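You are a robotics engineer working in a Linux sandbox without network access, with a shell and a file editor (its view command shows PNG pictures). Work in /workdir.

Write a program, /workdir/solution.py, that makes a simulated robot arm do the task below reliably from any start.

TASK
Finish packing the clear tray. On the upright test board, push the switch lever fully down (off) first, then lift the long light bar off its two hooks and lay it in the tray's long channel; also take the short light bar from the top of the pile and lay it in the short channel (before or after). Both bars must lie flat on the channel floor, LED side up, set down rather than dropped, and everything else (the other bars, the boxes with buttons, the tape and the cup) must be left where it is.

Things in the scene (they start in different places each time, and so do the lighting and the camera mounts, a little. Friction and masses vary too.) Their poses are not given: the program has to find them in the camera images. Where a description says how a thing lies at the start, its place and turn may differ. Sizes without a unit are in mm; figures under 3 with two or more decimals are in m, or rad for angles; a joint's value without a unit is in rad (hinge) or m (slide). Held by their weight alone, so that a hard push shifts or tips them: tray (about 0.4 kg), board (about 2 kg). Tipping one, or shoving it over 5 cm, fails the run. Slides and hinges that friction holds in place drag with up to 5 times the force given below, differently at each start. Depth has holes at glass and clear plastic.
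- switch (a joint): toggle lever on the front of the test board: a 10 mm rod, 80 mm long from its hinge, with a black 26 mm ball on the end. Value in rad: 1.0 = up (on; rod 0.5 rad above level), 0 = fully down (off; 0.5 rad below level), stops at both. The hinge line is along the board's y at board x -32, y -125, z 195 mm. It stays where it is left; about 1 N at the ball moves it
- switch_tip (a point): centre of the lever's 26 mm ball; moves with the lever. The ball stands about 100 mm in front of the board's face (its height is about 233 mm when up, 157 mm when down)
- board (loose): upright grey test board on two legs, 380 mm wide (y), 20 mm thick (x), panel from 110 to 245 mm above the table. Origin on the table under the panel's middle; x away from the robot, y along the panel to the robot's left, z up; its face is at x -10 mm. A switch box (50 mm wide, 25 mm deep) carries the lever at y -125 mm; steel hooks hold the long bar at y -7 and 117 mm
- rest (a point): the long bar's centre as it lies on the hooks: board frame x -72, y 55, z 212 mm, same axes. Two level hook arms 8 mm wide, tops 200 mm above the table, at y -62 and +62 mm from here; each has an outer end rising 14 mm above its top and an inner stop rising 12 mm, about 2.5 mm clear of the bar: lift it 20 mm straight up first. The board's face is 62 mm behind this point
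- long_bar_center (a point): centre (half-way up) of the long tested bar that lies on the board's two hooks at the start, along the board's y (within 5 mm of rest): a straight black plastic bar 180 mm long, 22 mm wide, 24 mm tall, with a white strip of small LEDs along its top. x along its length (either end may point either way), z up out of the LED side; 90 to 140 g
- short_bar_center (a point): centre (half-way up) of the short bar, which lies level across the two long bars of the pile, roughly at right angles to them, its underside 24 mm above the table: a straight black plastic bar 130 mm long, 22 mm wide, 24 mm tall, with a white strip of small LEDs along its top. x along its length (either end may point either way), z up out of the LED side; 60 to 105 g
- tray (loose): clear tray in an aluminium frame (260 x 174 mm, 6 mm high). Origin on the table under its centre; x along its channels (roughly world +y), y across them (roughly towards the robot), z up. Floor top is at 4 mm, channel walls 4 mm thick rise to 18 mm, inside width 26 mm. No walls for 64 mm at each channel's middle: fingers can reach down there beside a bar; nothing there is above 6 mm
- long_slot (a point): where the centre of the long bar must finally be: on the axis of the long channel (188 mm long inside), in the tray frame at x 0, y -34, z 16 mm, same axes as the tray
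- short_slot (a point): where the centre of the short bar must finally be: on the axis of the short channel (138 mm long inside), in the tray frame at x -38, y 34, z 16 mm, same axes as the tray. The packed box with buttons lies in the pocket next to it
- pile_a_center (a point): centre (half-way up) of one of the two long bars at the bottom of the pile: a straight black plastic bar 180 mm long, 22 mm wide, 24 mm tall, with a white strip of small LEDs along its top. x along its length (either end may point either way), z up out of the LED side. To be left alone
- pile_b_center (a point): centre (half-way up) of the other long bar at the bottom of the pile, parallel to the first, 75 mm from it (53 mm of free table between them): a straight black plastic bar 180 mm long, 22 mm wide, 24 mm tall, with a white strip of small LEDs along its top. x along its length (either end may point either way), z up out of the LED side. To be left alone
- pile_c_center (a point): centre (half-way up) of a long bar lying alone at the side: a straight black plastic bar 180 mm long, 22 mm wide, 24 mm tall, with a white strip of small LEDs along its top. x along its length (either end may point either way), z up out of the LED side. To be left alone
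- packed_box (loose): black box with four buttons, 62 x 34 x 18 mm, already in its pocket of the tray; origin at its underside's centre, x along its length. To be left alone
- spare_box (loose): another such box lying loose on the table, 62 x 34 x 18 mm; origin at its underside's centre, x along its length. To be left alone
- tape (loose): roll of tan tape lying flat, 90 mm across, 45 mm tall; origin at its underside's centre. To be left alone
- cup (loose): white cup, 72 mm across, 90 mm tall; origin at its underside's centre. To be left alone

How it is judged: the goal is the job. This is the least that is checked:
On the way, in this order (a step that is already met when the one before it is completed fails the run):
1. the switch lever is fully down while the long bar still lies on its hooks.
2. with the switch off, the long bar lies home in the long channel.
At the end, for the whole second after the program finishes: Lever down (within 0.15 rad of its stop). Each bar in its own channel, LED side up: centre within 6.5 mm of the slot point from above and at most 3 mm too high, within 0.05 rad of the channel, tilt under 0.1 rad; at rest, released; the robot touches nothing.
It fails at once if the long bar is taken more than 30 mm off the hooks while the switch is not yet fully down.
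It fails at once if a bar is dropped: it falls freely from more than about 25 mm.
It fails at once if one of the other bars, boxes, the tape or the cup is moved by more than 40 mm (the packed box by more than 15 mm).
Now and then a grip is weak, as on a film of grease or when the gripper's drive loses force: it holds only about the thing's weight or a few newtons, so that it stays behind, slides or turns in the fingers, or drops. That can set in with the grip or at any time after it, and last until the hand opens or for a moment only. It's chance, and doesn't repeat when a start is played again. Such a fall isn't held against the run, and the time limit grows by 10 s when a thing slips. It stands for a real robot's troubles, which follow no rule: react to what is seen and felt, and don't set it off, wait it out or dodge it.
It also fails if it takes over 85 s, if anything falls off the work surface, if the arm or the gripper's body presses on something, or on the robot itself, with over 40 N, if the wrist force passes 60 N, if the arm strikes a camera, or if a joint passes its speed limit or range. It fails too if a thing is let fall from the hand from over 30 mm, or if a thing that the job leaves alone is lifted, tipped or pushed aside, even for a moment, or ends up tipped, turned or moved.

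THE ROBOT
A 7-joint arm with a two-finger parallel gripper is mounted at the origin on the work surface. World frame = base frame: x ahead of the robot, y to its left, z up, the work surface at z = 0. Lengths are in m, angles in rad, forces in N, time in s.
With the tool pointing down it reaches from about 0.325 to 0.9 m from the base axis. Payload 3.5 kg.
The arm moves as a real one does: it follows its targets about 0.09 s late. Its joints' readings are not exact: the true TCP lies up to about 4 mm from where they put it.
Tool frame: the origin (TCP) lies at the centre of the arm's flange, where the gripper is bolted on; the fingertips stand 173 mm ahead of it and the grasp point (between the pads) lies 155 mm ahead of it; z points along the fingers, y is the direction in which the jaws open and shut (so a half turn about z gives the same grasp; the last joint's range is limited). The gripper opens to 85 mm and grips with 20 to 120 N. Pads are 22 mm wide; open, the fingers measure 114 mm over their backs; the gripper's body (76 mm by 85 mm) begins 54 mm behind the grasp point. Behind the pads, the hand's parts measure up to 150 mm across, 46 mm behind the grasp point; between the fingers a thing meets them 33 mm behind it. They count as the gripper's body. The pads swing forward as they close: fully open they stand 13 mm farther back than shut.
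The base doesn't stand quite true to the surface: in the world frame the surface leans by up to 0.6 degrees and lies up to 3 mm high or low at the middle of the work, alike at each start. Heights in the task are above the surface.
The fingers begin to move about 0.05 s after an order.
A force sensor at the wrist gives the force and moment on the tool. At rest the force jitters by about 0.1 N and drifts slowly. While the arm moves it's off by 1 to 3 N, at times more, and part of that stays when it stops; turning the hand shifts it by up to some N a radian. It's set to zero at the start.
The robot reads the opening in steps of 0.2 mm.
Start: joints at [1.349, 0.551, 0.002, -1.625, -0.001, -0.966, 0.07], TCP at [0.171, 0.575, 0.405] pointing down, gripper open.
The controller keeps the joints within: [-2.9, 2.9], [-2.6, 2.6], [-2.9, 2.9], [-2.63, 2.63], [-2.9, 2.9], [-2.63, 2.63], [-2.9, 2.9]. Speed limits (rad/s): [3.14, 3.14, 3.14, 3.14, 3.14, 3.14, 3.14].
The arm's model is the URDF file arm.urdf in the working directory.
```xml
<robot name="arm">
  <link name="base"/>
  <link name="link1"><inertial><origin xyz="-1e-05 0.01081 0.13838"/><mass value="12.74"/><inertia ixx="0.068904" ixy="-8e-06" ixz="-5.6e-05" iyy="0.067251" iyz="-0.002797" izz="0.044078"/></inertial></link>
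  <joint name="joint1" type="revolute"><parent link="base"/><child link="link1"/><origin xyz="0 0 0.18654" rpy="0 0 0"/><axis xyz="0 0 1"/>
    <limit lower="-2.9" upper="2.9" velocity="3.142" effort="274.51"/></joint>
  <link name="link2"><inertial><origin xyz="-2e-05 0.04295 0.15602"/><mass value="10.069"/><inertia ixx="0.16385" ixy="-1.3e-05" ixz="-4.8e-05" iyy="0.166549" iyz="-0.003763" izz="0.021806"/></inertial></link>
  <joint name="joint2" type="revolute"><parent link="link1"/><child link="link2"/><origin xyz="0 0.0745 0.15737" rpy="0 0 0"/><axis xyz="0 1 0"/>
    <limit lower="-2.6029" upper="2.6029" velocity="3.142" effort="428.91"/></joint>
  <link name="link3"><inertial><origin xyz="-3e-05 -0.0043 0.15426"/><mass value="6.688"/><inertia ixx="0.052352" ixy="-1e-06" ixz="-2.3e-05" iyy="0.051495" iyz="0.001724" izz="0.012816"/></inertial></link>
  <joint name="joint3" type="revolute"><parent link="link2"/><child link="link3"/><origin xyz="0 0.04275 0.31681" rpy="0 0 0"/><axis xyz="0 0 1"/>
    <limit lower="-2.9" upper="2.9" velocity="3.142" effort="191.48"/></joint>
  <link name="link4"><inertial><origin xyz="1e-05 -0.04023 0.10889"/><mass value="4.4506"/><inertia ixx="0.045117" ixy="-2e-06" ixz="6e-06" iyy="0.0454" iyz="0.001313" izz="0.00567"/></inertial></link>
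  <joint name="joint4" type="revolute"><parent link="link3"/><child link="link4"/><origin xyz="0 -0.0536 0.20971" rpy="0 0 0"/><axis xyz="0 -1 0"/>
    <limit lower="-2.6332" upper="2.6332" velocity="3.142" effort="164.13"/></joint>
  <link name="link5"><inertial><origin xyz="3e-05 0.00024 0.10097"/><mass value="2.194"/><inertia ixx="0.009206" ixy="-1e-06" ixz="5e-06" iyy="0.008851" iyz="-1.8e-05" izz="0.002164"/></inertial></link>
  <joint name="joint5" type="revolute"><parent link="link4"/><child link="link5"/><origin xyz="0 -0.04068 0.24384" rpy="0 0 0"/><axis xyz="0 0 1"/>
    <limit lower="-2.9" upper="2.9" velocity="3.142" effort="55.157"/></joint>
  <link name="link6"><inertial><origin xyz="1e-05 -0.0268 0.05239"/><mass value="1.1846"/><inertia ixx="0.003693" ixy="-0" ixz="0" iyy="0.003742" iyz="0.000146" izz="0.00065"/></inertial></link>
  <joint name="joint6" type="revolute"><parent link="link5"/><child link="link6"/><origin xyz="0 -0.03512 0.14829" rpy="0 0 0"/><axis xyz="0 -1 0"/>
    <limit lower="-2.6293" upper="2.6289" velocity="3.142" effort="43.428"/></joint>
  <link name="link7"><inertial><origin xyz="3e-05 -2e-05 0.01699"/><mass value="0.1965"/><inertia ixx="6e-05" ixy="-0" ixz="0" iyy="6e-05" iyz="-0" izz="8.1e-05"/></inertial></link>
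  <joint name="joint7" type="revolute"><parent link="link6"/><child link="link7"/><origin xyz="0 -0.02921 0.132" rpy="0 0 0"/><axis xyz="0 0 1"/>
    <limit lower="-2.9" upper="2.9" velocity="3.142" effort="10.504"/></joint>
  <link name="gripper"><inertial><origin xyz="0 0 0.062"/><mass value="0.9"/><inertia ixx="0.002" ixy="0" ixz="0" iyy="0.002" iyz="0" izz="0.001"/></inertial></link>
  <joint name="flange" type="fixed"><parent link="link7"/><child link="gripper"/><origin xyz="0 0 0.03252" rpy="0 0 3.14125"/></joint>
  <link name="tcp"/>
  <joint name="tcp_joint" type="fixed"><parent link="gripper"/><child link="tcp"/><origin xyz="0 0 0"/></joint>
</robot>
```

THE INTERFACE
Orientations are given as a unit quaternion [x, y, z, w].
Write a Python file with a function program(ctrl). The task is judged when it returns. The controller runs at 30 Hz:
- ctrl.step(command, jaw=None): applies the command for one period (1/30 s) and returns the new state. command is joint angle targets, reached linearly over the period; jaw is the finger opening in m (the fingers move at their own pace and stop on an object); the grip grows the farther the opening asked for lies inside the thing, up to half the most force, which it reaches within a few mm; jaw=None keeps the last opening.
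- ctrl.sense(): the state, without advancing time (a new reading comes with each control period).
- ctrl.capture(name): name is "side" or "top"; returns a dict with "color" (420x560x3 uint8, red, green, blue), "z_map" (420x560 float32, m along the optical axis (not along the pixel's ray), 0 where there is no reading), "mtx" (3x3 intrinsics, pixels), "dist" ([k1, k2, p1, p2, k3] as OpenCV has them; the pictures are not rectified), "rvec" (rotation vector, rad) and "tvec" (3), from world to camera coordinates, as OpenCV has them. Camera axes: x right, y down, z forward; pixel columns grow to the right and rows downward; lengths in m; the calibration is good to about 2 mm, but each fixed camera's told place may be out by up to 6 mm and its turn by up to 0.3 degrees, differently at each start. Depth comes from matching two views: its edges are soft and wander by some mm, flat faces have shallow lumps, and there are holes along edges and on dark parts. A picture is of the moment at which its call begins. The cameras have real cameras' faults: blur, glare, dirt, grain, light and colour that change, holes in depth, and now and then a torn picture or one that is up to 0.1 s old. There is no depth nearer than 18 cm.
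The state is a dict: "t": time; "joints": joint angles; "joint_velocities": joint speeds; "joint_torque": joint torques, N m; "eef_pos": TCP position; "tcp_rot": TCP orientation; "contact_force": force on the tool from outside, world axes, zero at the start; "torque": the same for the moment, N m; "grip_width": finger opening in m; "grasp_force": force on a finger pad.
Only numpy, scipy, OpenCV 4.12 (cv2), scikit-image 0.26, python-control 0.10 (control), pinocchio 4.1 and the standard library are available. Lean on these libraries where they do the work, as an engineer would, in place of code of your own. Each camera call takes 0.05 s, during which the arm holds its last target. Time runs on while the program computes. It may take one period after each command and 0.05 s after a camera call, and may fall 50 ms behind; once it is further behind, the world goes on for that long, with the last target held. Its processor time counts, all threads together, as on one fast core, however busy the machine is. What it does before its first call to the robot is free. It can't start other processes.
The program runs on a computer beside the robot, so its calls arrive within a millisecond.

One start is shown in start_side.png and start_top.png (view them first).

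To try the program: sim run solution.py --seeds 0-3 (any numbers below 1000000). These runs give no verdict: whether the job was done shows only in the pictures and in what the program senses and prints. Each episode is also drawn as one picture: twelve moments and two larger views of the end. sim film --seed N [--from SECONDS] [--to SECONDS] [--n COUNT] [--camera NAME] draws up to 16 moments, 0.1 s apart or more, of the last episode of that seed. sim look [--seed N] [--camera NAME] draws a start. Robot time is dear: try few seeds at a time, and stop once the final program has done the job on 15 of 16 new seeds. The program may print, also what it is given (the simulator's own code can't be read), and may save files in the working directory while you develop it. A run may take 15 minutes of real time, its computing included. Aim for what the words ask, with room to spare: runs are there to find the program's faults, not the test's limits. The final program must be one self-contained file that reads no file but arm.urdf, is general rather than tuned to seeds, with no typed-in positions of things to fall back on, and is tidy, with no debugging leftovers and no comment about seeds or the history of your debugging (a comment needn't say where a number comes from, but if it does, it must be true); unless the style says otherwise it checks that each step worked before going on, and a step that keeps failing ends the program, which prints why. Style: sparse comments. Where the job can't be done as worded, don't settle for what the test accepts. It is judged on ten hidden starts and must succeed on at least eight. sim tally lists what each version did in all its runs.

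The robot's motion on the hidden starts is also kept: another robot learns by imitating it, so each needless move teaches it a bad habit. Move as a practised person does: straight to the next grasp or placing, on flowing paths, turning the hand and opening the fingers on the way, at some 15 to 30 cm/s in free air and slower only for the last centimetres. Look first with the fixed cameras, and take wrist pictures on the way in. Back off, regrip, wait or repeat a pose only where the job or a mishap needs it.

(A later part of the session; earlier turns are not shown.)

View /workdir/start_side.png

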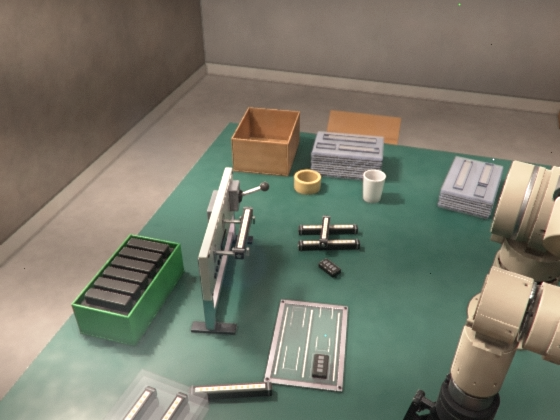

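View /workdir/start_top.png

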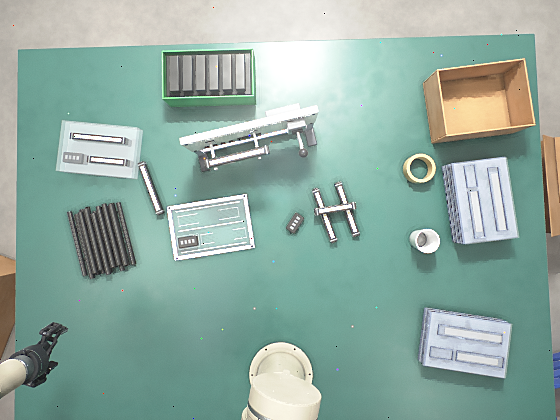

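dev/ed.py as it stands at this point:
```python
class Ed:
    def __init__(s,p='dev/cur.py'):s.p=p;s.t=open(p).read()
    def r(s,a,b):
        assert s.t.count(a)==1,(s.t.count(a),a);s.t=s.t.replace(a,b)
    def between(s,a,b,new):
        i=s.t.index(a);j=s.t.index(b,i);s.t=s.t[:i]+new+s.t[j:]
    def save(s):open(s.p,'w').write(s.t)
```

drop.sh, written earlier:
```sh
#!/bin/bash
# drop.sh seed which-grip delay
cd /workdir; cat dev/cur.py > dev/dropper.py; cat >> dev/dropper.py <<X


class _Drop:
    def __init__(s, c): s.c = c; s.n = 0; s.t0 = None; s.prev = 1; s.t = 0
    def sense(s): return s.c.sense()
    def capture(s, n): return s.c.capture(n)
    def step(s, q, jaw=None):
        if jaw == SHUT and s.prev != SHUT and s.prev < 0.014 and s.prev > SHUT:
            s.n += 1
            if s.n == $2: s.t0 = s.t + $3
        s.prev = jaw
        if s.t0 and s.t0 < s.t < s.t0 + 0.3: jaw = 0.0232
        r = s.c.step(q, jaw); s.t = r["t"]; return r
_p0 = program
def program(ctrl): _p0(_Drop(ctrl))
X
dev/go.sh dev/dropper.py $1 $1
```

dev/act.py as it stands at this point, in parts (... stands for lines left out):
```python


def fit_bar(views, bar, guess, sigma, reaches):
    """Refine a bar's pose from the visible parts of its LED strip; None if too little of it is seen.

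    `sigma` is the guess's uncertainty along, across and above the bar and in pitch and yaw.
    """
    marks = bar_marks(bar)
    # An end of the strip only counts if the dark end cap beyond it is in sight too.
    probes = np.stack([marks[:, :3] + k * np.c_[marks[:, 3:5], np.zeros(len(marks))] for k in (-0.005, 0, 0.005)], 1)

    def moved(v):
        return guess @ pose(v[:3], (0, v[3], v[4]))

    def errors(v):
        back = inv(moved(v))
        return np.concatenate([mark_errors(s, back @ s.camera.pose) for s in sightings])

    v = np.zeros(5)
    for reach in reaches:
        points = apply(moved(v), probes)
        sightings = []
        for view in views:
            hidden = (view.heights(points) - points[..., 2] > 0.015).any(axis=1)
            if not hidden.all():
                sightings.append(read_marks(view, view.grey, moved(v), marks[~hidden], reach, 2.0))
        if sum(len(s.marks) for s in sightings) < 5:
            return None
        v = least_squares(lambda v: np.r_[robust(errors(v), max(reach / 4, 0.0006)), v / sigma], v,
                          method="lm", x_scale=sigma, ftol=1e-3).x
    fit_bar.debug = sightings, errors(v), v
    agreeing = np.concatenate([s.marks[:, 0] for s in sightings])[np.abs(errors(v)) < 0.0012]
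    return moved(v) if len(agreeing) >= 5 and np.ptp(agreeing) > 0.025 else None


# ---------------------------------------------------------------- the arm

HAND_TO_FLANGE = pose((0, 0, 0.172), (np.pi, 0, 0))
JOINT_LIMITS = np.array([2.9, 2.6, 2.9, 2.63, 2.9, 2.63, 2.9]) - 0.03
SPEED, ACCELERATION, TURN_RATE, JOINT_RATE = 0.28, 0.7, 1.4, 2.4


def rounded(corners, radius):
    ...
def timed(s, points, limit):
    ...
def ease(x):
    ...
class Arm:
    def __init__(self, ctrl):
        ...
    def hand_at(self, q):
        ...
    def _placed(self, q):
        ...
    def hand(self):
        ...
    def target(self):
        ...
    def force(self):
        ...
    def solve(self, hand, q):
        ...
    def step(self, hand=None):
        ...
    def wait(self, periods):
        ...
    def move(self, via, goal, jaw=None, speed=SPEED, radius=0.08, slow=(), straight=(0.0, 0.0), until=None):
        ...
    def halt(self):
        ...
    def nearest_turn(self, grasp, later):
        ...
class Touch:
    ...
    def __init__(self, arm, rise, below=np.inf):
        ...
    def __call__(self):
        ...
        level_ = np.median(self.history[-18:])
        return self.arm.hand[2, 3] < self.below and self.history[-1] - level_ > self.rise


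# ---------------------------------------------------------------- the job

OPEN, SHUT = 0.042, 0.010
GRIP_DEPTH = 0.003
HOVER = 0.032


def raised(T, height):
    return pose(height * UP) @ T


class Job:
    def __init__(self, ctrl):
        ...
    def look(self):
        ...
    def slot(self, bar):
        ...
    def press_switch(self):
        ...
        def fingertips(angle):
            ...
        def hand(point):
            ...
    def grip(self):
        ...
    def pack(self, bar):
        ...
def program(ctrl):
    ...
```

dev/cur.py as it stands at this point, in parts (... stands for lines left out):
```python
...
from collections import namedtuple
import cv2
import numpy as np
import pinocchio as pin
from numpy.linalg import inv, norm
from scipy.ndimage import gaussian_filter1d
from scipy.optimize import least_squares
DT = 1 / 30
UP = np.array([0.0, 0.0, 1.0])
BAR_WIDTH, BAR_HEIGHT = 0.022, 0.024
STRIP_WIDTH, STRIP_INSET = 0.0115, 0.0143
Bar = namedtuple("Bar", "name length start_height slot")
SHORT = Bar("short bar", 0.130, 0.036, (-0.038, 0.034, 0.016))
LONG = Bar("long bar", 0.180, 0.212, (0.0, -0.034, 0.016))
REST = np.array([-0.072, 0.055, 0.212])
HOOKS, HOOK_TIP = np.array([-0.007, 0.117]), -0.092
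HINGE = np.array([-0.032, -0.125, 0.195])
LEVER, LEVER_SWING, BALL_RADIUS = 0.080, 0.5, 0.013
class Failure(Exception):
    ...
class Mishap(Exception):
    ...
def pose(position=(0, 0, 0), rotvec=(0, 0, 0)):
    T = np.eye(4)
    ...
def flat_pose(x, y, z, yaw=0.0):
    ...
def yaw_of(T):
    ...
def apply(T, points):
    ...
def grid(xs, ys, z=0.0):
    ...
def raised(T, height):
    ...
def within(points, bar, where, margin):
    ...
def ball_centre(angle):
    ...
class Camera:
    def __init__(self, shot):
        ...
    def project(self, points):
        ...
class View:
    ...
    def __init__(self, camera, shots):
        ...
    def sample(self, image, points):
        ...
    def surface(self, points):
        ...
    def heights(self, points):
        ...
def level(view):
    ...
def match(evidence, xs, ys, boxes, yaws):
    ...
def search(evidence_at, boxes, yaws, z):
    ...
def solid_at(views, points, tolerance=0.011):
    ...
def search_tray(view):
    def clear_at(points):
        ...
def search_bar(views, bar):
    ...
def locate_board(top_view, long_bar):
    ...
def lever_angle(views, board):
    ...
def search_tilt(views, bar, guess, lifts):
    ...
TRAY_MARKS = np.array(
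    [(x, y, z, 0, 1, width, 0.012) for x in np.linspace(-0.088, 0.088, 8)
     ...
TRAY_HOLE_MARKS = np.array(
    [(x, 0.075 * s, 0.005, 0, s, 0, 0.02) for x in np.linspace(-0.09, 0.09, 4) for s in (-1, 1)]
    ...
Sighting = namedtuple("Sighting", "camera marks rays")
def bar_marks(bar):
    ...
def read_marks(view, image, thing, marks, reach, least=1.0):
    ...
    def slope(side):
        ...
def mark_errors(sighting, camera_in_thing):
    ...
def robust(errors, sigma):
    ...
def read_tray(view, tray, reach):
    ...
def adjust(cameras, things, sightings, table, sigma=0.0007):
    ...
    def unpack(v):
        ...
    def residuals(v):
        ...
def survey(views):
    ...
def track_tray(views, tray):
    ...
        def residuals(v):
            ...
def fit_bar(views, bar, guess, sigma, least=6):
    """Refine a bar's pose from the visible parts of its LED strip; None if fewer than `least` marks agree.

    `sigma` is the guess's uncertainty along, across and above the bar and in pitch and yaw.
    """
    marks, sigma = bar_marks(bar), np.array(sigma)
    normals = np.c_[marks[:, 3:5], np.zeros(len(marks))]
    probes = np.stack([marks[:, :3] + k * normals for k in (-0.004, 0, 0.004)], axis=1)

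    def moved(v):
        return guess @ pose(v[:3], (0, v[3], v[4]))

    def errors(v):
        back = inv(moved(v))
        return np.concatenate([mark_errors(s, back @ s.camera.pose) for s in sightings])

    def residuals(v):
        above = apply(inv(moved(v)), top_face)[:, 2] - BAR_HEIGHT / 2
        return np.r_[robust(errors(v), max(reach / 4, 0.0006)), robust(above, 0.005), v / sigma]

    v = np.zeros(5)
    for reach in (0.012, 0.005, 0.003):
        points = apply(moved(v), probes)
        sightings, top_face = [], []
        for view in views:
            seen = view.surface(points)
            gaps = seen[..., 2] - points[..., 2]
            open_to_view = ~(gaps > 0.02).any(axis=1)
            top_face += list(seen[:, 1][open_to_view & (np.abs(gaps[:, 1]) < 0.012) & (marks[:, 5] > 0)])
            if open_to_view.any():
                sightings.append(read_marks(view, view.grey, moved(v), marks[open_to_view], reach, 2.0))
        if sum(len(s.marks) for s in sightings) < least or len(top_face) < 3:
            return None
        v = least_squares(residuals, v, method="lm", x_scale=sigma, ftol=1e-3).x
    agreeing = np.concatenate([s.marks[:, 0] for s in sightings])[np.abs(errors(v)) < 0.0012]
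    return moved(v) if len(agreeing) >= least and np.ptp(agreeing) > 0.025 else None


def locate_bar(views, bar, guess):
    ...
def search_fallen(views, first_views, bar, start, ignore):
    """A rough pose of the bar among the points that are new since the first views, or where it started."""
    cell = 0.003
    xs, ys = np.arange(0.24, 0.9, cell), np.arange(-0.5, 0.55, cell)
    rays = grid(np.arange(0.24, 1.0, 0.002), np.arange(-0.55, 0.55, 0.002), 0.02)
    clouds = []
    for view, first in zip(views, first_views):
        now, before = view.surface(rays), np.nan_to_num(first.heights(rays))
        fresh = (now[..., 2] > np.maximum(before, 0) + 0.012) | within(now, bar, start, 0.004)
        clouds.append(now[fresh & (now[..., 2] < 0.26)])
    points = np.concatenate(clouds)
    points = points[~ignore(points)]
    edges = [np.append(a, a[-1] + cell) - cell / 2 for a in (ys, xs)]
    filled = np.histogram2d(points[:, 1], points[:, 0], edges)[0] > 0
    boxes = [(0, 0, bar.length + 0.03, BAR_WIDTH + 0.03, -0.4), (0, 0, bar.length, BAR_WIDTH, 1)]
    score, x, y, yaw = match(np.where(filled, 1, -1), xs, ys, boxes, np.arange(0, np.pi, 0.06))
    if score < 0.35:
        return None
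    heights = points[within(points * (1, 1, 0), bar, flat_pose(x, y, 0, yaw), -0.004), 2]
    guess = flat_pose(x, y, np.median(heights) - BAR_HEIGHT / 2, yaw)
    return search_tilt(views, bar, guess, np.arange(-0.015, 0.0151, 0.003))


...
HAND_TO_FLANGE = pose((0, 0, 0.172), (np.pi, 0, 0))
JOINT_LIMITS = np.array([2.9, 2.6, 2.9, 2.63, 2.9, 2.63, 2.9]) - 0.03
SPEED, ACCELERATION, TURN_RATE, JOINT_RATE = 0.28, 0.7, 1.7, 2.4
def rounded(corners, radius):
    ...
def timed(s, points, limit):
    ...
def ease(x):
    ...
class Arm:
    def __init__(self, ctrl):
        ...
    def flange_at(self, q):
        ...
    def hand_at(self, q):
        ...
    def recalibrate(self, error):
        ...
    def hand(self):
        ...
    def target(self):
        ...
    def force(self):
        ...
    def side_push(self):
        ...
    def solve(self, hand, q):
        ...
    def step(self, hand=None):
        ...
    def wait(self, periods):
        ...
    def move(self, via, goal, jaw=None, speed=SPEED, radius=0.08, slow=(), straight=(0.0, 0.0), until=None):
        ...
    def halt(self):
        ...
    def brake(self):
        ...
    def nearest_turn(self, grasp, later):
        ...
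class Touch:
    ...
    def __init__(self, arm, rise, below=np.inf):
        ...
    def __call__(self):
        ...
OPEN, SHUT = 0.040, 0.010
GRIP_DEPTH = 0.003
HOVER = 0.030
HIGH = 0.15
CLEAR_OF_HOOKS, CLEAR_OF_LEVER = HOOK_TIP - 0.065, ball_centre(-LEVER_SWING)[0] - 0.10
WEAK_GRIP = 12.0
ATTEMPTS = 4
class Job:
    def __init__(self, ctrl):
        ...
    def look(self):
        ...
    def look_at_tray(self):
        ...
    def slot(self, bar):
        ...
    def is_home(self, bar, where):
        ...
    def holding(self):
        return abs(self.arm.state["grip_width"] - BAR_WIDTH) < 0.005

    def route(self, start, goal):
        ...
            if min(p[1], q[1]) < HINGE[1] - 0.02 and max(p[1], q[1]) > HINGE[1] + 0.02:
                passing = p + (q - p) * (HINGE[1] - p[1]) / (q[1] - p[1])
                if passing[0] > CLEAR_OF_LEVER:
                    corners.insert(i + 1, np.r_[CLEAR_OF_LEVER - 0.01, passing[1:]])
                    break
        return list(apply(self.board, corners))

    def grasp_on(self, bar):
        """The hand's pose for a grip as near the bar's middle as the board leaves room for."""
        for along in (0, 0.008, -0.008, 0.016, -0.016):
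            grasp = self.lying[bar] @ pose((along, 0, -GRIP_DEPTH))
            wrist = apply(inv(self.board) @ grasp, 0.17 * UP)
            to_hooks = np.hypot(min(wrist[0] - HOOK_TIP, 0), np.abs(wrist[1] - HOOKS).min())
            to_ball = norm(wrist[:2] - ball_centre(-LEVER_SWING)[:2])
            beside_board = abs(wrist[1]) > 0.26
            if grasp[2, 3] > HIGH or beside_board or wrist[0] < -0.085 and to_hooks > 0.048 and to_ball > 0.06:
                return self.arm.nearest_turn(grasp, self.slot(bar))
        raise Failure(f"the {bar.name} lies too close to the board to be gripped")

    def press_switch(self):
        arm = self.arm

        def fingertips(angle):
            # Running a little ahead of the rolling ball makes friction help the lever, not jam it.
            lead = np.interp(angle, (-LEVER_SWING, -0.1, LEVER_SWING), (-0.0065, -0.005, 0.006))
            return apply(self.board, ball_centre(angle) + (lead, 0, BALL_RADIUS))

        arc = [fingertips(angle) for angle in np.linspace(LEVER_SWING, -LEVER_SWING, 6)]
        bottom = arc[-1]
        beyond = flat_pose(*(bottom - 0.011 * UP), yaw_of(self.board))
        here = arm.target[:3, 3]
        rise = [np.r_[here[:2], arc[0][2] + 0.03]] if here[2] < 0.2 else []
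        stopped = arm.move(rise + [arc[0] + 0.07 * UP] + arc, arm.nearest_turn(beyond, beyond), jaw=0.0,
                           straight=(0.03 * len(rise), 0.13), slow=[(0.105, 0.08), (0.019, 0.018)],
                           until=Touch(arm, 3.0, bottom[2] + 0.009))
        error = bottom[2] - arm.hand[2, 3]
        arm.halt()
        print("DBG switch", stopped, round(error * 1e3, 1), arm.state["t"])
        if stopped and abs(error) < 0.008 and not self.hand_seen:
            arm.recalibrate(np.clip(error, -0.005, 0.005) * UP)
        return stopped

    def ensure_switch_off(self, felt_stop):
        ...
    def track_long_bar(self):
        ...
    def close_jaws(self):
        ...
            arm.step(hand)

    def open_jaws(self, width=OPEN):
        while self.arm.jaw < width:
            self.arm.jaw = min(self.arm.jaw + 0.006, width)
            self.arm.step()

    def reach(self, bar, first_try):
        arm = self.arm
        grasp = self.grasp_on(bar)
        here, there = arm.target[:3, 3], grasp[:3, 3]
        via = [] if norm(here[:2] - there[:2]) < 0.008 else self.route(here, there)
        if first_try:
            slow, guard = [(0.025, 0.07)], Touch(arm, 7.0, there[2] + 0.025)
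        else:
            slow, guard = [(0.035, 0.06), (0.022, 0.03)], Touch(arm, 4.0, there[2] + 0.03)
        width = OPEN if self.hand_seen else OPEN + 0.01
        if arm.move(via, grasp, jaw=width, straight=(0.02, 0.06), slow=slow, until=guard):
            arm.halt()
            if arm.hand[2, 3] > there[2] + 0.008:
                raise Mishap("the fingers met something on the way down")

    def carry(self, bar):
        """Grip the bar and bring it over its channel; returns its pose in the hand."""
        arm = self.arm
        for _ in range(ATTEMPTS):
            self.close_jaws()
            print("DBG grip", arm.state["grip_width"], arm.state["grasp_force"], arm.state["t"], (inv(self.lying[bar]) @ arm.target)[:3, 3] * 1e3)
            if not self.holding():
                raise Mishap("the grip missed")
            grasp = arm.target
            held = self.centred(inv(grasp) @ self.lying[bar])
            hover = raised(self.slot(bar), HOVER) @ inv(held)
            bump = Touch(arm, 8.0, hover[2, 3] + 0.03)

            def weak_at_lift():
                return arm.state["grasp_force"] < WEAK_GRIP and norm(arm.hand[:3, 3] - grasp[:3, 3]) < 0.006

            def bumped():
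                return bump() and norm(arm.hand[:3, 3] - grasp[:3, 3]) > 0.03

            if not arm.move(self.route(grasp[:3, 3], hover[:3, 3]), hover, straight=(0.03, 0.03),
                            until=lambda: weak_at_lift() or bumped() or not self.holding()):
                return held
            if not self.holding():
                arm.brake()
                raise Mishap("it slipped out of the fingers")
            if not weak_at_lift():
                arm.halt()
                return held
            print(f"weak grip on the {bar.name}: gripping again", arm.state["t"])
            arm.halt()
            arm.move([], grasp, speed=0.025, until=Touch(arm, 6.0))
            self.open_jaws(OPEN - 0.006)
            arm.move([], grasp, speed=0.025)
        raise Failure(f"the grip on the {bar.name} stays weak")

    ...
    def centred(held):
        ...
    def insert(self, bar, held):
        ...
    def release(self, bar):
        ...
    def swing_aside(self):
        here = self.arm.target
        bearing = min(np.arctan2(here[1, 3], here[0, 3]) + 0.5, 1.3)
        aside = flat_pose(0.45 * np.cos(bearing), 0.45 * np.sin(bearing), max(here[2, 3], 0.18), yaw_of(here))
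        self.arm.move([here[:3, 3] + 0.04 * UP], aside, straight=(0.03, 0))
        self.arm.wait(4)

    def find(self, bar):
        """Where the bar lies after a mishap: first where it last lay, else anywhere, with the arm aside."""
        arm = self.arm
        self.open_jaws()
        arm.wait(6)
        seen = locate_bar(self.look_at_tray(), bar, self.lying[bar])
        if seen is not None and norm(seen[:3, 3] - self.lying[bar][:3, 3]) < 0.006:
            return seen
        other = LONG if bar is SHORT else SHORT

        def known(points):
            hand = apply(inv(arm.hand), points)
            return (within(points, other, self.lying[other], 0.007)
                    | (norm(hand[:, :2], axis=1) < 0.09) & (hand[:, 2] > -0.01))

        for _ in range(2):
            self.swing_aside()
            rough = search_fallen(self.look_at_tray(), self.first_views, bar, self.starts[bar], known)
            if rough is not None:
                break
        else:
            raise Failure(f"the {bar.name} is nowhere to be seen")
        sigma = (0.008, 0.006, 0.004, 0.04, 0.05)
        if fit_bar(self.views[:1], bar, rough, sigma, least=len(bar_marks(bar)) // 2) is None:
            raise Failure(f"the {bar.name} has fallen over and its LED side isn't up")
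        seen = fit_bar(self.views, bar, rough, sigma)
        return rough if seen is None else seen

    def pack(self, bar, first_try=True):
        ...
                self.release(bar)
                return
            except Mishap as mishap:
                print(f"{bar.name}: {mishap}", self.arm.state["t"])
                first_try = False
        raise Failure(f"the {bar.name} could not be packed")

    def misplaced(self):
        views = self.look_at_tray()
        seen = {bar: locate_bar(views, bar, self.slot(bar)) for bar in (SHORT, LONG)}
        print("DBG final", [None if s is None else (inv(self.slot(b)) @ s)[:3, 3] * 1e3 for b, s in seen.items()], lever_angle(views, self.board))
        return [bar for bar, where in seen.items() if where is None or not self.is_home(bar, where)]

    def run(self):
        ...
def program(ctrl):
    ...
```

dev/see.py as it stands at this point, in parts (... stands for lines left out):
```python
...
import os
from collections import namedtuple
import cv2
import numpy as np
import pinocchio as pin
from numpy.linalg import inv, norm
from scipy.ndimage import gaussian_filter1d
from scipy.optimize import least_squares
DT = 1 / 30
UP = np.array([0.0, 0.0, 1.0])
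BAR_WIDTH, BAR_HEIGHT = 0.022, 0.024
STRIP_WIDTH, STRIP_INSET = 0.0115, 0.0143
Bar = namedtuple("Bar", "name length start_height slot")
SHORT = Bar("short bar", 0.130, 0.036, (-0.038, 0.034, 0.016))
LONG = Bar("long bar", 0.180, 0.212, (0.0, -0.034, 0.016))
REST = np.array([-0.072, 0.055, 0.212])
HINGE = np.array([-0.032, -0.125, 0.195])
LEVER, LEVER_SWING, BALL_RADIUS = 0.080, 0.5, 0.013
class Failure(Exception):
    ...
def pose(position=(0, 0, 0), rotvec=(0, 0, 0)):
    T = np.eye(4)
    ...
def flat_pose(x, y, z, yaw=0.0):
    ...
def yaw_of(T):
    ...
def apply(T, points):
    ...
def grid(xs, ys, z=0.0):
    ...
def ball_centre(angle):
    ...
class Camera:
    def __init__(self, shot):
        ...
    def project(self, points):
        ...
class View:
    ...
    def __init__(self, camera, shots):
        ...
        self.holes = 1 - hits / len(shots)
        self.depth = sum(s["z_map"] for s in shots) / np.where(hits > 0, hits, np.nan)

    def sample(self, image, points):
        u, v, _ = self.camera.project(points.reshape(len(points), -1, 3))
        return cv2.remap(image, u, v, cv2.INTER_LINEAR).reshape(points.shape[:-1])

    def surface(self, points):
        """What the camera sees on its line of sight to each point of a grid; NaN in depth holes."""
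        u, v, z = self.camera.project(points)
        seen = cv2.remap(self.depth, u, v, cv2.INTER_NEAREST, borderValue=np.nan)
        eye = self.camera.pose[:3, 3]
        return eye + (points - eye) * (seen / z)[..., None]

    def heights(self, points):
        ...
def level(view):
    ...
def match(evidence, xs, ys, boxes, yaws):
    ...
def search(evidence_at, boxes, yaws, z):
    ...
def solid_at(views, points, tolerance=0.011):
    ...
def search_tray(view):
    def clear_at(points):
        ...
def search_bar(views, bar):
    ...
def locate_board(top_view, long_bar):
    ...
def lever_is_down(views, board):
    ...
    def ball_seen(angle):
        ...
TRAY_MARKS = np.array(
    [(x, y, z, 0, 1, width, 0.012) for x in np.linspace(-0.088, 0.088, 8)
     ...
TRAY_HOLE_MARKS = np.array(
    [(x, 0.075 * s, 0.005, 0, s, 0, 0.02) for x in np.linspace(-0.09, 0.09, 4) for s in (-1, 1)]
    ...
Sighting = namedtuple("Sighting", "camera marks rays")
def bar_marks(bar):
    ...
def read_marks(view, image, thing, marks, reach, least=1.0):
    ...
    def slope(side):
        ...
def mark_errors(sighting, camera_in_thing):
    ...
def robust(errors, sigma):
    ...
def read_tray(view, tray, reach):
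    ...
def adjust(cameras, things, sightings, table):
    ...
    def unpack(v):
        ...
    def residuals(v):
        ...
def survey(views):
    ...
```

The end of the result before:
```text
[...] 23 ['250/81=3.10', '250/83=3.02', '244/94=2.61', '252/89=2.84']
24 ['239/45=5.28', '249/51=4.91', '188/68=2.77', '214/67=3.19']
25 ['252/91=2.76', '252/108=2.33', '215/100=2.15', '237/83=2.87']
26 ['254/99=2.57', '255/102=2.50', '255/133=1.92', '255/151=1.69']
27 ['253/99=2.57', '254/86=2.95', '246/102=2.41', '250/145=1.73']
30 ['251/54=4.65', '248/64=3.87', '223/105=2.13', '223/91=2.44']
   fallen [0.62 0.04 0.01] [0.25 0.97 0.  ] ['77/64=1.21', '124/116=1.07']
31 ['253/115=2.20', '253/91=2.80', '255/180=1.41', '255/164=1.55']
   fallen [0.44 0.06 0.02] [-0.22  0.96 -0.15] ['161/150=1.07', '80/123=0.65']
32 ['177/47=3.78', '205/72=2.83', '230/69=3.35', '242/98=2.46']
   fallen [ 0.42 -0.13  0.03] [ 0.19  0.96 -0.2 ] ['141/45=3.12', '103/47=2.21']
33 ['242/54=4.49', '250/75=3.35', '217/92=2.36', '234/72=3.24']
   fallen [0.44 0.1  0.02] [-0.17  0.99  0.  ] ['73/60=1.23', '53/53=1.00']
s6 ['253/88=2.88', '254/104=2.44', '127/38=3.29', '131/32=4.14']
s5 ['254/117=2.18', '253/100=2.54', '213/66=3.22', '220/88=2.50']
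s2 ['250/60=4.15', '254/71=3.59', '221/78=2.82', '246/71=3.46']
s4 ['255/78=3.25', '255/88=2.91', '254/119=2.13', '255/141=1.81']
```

```bash
cd /workdir; python - <<'E'
import sys;sys.path.insert(0,'dev')
from ed import Ed
e=Ed()
e.r('''def fit_bar(''','''def strip_shows(view, bar, where):
    """Whether the bar's upper face is bright along its middle and dark along its edges."""
    points = apply(where, grid(np.linspace(-0.36, 0.36, 25) * bar.length, np.arange(-14, 15) * 0.001, BAR_HEIGHT / 2))
    open_to_view = ~(view.heights(points)[14] - points[14, :, 2] > 0.02)
    if open_to_view.sum() < 4:
        return False
    profile = np.median(view.sample(view.grey, points)[:, open_to_view], axis=1)
    middle = np.sort(profile[8:21])[-6:].mean()
    edges = max(profile[:11].min(), profile[18:].min())
    return middle > 1.45 * edges or middle > max(245, edges + 15)


def fit_bar(''')
e.r('''    return moved(v) if len(agreeing) >= least and np.ptp(agreeing) > 0.025 else None
''','''    if len(agreeing) < least or np.ptp(agreeing) < 0.025:
        return None
    return moved(v) if any(strip_shows(view, bar, moved(v)) for view in views) else None
''')
e.r('''# ---------------------------------------------------------------- the arm''','''def search_free_spot(top_view, bar, lying):
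    """A pose for the bar on the robot's left with bare table on both sides of it."""
    area = grid(np.arange(-0.11, 0.111, 0.005), np.arange(-0.15, 0.151, 0.005))

    def clutter(spot):
        seen = top_view.surface(apply(spot, area))
        other = ~within(seen, bar, lying, 0.012)
        return (np.mean(other & (seen[..., 2] > 0.013) & (seen[..., 2] < 0.15))
                + 0.2 * np.mean(np.isnan(seen[..., 2])) + 0.02 * np.mean(seen[..., 2] > 0.15))

    spot = min((flat_pose(0, 0, 0, bearing) @ pose((radius, 0, 0))
                for bearing in np.arange(0.6, 1.21, 0.1) for radius in (0.42, 0.46, 0.5)), key=clutter)
    if clutter(spot) > 0.04:
        raise Failure(f"there is no room to turn the {bar.name} over")
    return spot


# ---------------------------------------------------------------- the arm''')
e.r("GRIP_DEPTH = 0.003\n","GRIP_DEPTH, SHALLOW_DEPTH = 0.015, 0.008\nTIPPING_TILT = 1.0\n")
e.r("def grasp_on(self, bar):","def grasp_on(self, bar, depth, destination):")
e.r("pose((along, 0, -GRIP_DEPTH))","pose((along, 0, BAR_HEIGHT / 2 - depth))")
e.r("return self.arm.nearest_turn(grasp, self.slot(bar))","return self.arm.nearest_turn(grasp, destination)")
e.r('''    def reach(self, bar, first_try):
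        arm = self.arm
        grasp = self.grasp_on(bar)
''','''    def reach(self, grasp, first_try):
        arm = self.arm
''')
e.r('''    def carry(self, bar):
        """Grip the bar and bring it over its channel;''','''    def carry(self, bar, destination):
        """Grip the bar and bring it over the destination;''')
e.r("hover = raised(self.slot(bar), HOVER) @ inv(held)","hover = raised(destination, HOVER) @ inv(held)")
e.r("+ 0.5, 1.3)","+ 0.5, 1.7)")
e.r('''        """Where the bar lies after a mishap: first where it last lay, else anywhere, with the arm aside."""''','''        """Look for the bar where it last lay, then anywhere; returns its pose and whether its LED side is up."""''')
e.r("< 0.006:\n            return seen\n","< 0.006:\n            return seen, True\n")
e.between("        sigma = (0.008, 0.006, 0.004","    def misplaced",'''        seen = fit_bar(self.views, bar, rough, (0.008, 0.006, 0.004, 0.04, 0.05))
        where = rough if seen is None else seen
        return where, strip_shows(self.views[0], bar, where)

    def turn_over(self, bar):
        """Give a fallen bar a quarter turn: stand it on an edge, past its tipping point, and let it lean down."""
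        arm = self.arm
        spot = raised(search_free_spot(self.views[0], bar, self.lying[bar]), np.hypot(BAR_WIDTH, BAR_HEIGHT) / 2)
        self.reach(self.grasp_on(bar, SHALLOW_DEPTH, spot), first_try=False)
        held = self.carry(bar, spot)
        arm.wait(4)
        hanging, side_view = arm.hand @ held, self.look()[1]
        near = np.sign(apply(inv(hanging), side_view.camera.pose[:3, 3])[1])
        rising = near if strip_shows(side_view, bar, hanging @ pose(rotvec=(-near * np.pi / 2, 0, 0))) else -near
        tilted = spot @ pose(rotvec=(rising * TIPPING_TILT, 0, 0))
        on_edge = tilted @ inv(held)
        arm.move([], raised(on_edge, 0.014))
        arm.move([], raised(on_edge, -0.008), speed=0.018, until=Touch(arm, 3.0))
        print("DBG edge", near, rising, arm.hand[2, 3] - on_edge[2, 3], arm.state["t"])
        arm.halt()
        # The lower finger stays where it is while the jaws open.
        hand, width = arm.target, arm.state["grip_width"] + 0.001
        for gap in np.linspace(0, 0.010, 8):
            arm.jaw = width + gap
            arm.step(pose(rising * tilted[:3, 1] * gap / 2) @ hand)
        arm.wait(2)
        hand = arm.target
        upright = raised(spot, 0.12) @ inv(held)
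        arm.move([apply(hand, 0.04 * UP)], upright, jaw=OPEN, straight=(0.035, 0))
        self.lying[bar] = flat_pose(*spot[:2, 3], BAR_HEIGHT / 2, yaw_of(spot))

    def pack(self, bar, first_try=True):
        for _ in range(ATTEMPTS + 3):
            try:
                if not first_try:
                    self.lying[bar], led_up = self.find(bar)
                    if not led_up:
                        print(f"the {bar.name} has fallen over: turning it")
                        self.turn_over(bar)
                        continue
                    if self.is_home(bar, self.lying[bar]):
                        return
                self.reach(self.grasp_on(bar, GRIP_DEPTH, self.slot(bar)), first_try)
                self.insert(bar, self.carry(bar, self.slot(bar)))
                self.release(bar)
                return
            except Mishap as mishap:
                print(f"{bar.name}: {mishap}", self.arm.state["t"])
                first_try = False
        raise Failure(f"the {bar.name} could not be packed")

''')
e.r("return abs(self.arm.state[\"grip_width\"] - BAR_WIDTH) < 0.005","return abs(self.arm.state[\"grip_width\"] - BAR_WIDTH) < 0.0045")
e.save()
E
cat > dev/f.sh <<'E'
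grep -v -e printed -e '1 run' -e 'DBG home' -e 'DBG lever -0.5' -e placed -e 'DBG switch' -e nudged | cut -c1-170 | sed 's/(forces.*limit)//'
E
(dev/drop.sh 30 2 0.8; dev/drop.sh 33 1 1.5) | sh dev/f.sh
```

```text
seed 30: ran (35.2 s, 0.87 s of it while the program computed)
  peaks : {'wrist_N': 12.86, 'joint_speed': 0.75}
    DBG grip 0.020592 59.080013036727905 8.4667 [ 0.  0. -3.]
    DBG seen [ 0.4   0.09 -0.15] [-0.   -6.92 13.7 ] 10.6333
    DBG grip 0.020592 59.4149386882782 15.0333 [ 0.  0. -3.]
    long bar: it slipped out of the fingers 16.3333
    the long bar has fallen over: turning it
    DBG grip 0.019968 58.50252628326416 22.9167 [-0.  0.  4.]
    DBG edge 1.0 -1.0 -0.0014422211362811917 28.45
    stopped: the long bar is nowhere to be seen
seed 30 drawn, picture: /workdir/pics/film_32_30.png
seed 33: ran (28.15 s, 0.88 s of it while the program computed)
  peaks : {'wrist_N': 10.65, 'joint_speed': 0.75}
    DBG grip 0.020592 59.22166407108307 8.375 [ 0.  -0.6 -3. ]
    short bar: it slipped out of the fingers 10.375
    the short bar has fallen over: turning it
    DBG grip 0.022255999999999998 59.76590573787689 16.45 [-0.  0.  4.]
    DBG edge 1.0 -1.0 -0.0017165695369533232 21.2833
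    stopped: the short bar is nowhere to be seen
seed 33 drawn, picture: /workdir/pics/film_33_33.png
```

```bash
cd /workdir; sim film --seed 30 --from 25.5 --to 33 --n 16; python - <<'E'
import pickle,cv2,numpy as np
r=[]
for sd in(30,33):
    _,S=pickle.load(open(f'logs/{sd}.pkl','rb'));r.append(np.hstack([S[k][2]['color'][:,:,::-1] for k in(-4,-3,-2)]))
cv2.imwrite('pics/z.png',np.vstack(r))
E
```

View /workdir/pics/z.png

```text
picture: /workdir/pics/part_1_30.png
```

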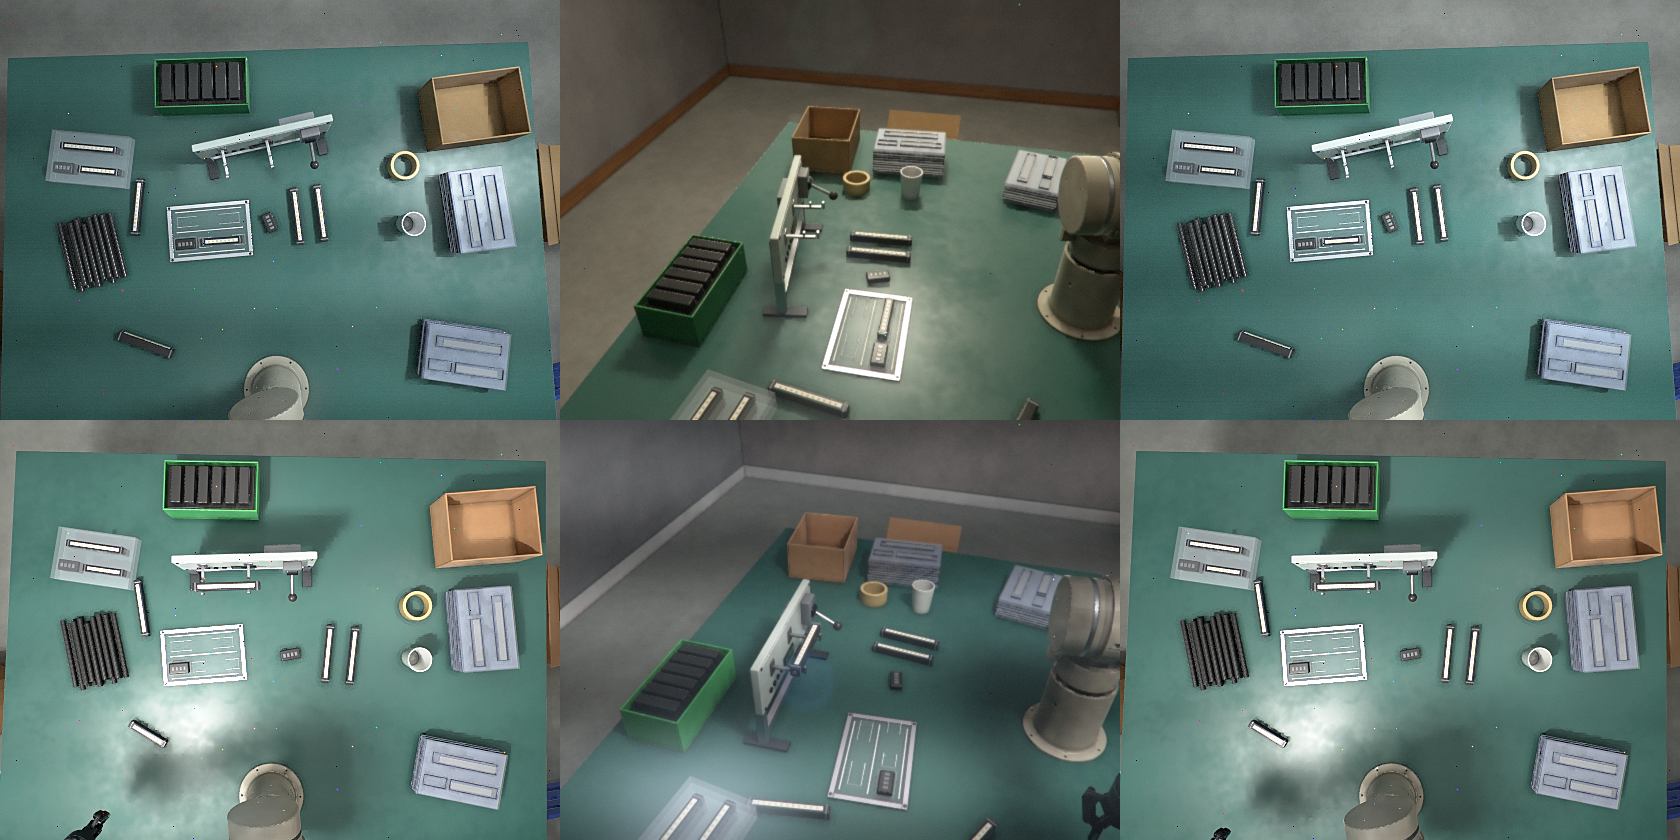

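```bash
cd /workdir; python - <<'E'
import sys;sys.path.insert(0,'dev')
from ed import Ed
e=Ed()
e.r("np.arange(0.24, 0.9, cell), np.arange(-0.5, 0.55, cell)","np.arange(0.05, 0.9, cell), np.arange(-0.5, 0.6, cell)")
e.r("grid(np.arange(0.24, 1.0, 0.002), np.arange(-0.55, 0.55, 0.002), 0.02)","grid(np.arange(0.05, 1.0, 0.0022), np.arange(-0.55, 0.6, 0.0022), 0.02)")
e.r('''    open_to_view = ~(view.heights(points)[14] - points[14, :, 2] > 0.02)
''','''    grey = view.sample(view.grey, points)
    open_to_view = ~(view.heights(points)[14] - points[14, :, 2] > 0.02) & view.frames(points).all(axis=0)
''')
e.r("np.median(view.sample(view.grey, points)[:, open_to_view], axis=1)","np.median(grey[:, open_to_view], axis=1)")
e.r('''    def surface(self''','''    def frames(self, points):
        u, v, _ = self.camera.project(points)
        return (u > 0) & (v > 0) & (u < self.grey.shape[1] - 1) & (v < self.grey.shape[0] - 1)

    def surface(self''')
e.between("def search_free_spot","    spot = min(",'''def search_free_spot(views, bar, lying):
    """A pose for the bar that both cameras see, with bare table on both sides for the tilted hand."""
    top_view, side_view = views
    under_bar = grid(np.linspace(-0.11, 0.11, 45), np.linspace(-0.04, 0.04, 17))
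    under_hand = grid(np.linspace(-0.055, 0.055, 45), np.linspace(-0.15, 0.15, 61))

    def clutter(spot):
        seen = top_view.surface(apply(spot, np.concatenate([under_bar, under_hand])))
        heights = np.where(within(seen, bar, lying, 0.012), 0, seen[..., 2])
        return (np.mean((heights > 0.013) & (heights < 0.15)) + 0.2 * np.mean(np.isnan(heights))
                + 0.02 * np.mean(heights > 0.15) + 0.02 * np.mean(~side_view.frames(apply(spot, under_bar))))

''')
e.r("radius in (0.42, 0.46, 0.5)","radius in (0.39, 0.42, 0.46)")
e.r("search_free_spot(self.views[0],","search_free_spot(self.views,")
e.r("self.lying[bar] = flat_pose(*spot[:2, 3], BAR_HEIGHT / 2, yaw_of(spot))","self.lying[bar] = flat_pose(*apply(spot, (0, -rising * 0.009, 0))[:2], BAR_HEIGHT / 2, yaw_of(spot))")
e.r("[:3, 3]) < 0.006:\n            return seen, True","[:3, 3]) < 0.012:\n            return seen, True")
e.save()
E
(dev/drop.sh 30 2 0.8; dev/drop.sh 33 1 1.5; dev/drop.sh 34 2 1.4) | sh dev/f.sh
```

```text
seed 30: stopped at 70.52 s: the program stopped with an error, or used up its computing time (70.52 s, 1.45 s of it while the program computed)
  peaks : {'wrist_N': 12.86, 'joint_speed': 0.7}
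    Traceback (most recent call last):
      File "/workdir/dev/logged.py", line 1050, in program
        _pk.dump((L.steps, L.shots), open(f'/workdir/logs/new_{_tm.time():.3f}.pkl', 'wb'))
        ~~~~~~~~^^^^^^^^^^^^^^^^^^^^^^^^^^^^^^^^^^^^^^^^^^^^^^^^^^^^^^^^^^^^^^^^^^^^^^^^^^^
    OSError: [Errno 27] File too large
    DBG grip 0.020592 59.080013036727905 8.4667 [ 0.  0. -3.]
    DBG seen [ 0.4   0.09 -0.15] [-0.   -6.92 13.7 ] 10.6333
    DBG grip 0.020592 59.4149386882782 15.0333 [ 0.  0. -3.]
    long bar: it slipped out of the fingers 16.3333
    the long bar has fallen over: turning it
    DBG grip 0.019968 58.63711774349213 23.0417 [-0.  0.  4.]
    DBG edge 1.0 -1.0 0.002218898709659141 28.0083
    the long bar has fallen over: turning it
    DBG grip 0.022047999999999998 59.01571333408356 35.4667 [-0. -0.  4.]
    DBG edge 1.0 -1.0 0.00934589079079362 38.3667
    the long bar has fallen over: turning it
    DBG grip 0.022255999999999998 58.63925278186798 45.8167 [-0.  -0.6  4. ]
    DBG edge 1.0 -1.0 -0.0008032151291663472 49.5167
    the long bar has fallen over: turning it
    DBG grip 0.022255999999999998 58.80090594291687 57.0167 [-0. -0.  4.]
    DBG edge 1.0 -1.0 -0.0022457394419116393 60.7833
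    DBG grip 0.020592 58.64293992519379 65.8833 [-0.   0.6 -3. ]
    DBG seen [-2.51 -0.22  0.1 ] [ 0.   -6.73  3.73] 68.05
    DBG final [array([ 0.23, -0.59, -0.41]), array([ 0.48, -0.2 , -0.18])] -0.5
    done: the switch is off and both bars are in the tray
seed 30 drawn, picture: /workdir/pics/film_34_30.png
seed 33: stopped at 78.68 s: the program stopped with an error, or used up its computing time (78.68 s, 2.74 s of it while the program computed)
  peaks : {'wrist_N': 16.08, 'joint_speed': 0.7}
    Traceback (most recent call last):
      File "/workdir/dev/logged.py", line 1050, in program
        _pk.dump((L.steps, L.shots), open(f'/workdir/logs/new_{_tm.time():.3f}.pkl', 'wb'))
        ~~~~~~~~^^^^^^^^^^^^^^^^^^^^^^^^^^^^^^^^^^^^^^^^^^^^^^^^^^^^^^^^^^^^^^^^^^^^^^^^^^^
    OSError: [Errno 27] File too large
    DBG grip 0.020592 59.223350286483765 8.3833 [ 0.  -0.6 -3. ]
    short bar: it slipped out of the fingers 10.3833
    the short bar has fallen over: turning it
    DBG grip 0.022047999999999998 59.2370331287384 16.6583 [-0.  -0.6  4. ]
    weak grip on the short bar: gripping again 16.7917
    DBG grip 0.022047999999999998 58.82267653942108 17.625 [-0.  -0.6  4. ]
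    DBG edge 1.0 -1.0 0.009395447775570248 21.425
    the tray has moved
    the short bar has fallen over: turning it
    DBG grip 0.022255999999999998 58.603549003601074 29.2333 [ 0. -0.  4.]
    weak grip on the short bar: gripping again 29.3667
    DBG grip 0.022255999999999998 59.00585174560547 30.2 [ 0. -0.  4.]
    DBG edge 1.0 -1.0 -0.0018326305338477525 34.0333
    the short bar has fallen over: turning it
    DBG grip 0.022255999999999998 58.07062268257141 41.8 [-0.   0.6  4. ]
    DBG edge 1.0 -1.0 0.006589724055819375 44.6
    DBG grip 0.022671999999999998 58.656068444252014 52.3167 [-0. -0. -3.]
    the short bar is hard to see in the hand
    the short bar is hard to see in the hand
    DBG seen [-0.  0.  0.] [-0. -0.  0.] 54.7167
    the short bar met the channel's rim: trying again
    the tray has moved
    the short bar is hard to see in the hand
    DBG seen [0. 0. 0.] [-0.  0.  0.] 55.8833
    short bar: it doesn't lie home in its channel 57.45
    the short bar has fallen over: turning it
    DBG grip 0.022255999999999998 58.71460318565369 63.2583 [-0.  -1.8  4. ]
    DBG edge 1.0 -1.0 0.00657210137604982 66.8583
    the tray has moved
    DBG grip 0.022671999999999998 58.608335852622986 74.5417 [-0.   0.6 -3. ]
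    the short bar is hard to see in the hand
    the short bar is hard to see in the hand
    DBG seen [0. 0. 0.] [-0. -0. -0.] 76.9417
    short bar: it doesn't lie home in its channel 78.575
    stopped: the short bar could not be packed
seed 33 drawn, picture: /workdir/pics/film_35_33.png
seed 34: stopped at 80.61 s: the program stopped with an error, or used up its computing time (80.61 s, 1.74 s of it while the program computed)
  peaks : {'wrist_N': 15.34, 'joint_speed': 0.73}
    Traceback (most recent call last):
      File "/workdir/dev/logged.py", line 1050, in program
        _pk.dump((L.steps, L.shots), open(f'/workdir/logs/new_{_tm.time():.3f}.pkl', 'wb'))
        ~~~~~~~~^^^^^^^^^^^^^^^^^^^^^^^^^^^^^^^^^^^^^^^^^^^^^^^^^^^^^^^^^^^^^^^^^^^^^^^^^^^
    OSError: [Errno 27] File too large
    DBG grip 0.020592 59.12756860256195 8.7333 [ 0.  0. -3.]
    DBG seen [0.49 1.44 0.05] [-0.    2.2  -0.47] 11.4667
    DBG grip 0.020592 59.12247061729431 16.2667 [-0.  0. -3.]
    long bar: it slipped out of the fingers 18.1667
    the long bar has fallen over: turning it
    DBG grip 0.019968 58.42646062374115 24.3333 [ 0.02 -2.47  5.49]
    DBG edge 1.0 -1.0 8.030880849503944e-05 28.6
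    the tray has moved
    the long bar has fallen over: turning it
    DBG grip 0.022255999999999998 58.81785035133362 36.1583 [-0. -0.  4.]
    DBG edge 1.0 -1.0 0.009408935501642728 39.125
    the long bar has fallen over: turning it
    DBG grip 0.022255999999999998 58.83465349674225 46.5583 [-0. -0.  4.]
    DBG edge 1.0 -1.0 0.00610511149522398 49.325
    the long bar has fallen over: turning it
    DBG grip 0.022255999999999998 58.89115512371063 56.7167 [-0. -0.  4.]
    DBG edge 1.0 -1.0 0.006254102908458764 59.6167
    the long bar has fallen over: turning it
    DBG grip 0.022255999999999998 59.11512851715088 67.0417 [-0.   0.6  4. ]
    DBG edge 1.0 -1.0 -0.0006190820593269253 70.875
    DBG grip 0.0208 59.050372838974 75.975 [-0.   0.6 -3. ]
    DBG seen [-2.83 -0.22  2.16] [-0.   14.37 -2.02] 78.175
    DBG final [array([ 0.29,  1.43, -0.56]), array([-0.77, -0.35, -0.18])] -0.5
    done: the switch is off and both bars are in the tray
seed 34 drawn, picture: /workdir/pics/film_36_34.png
```

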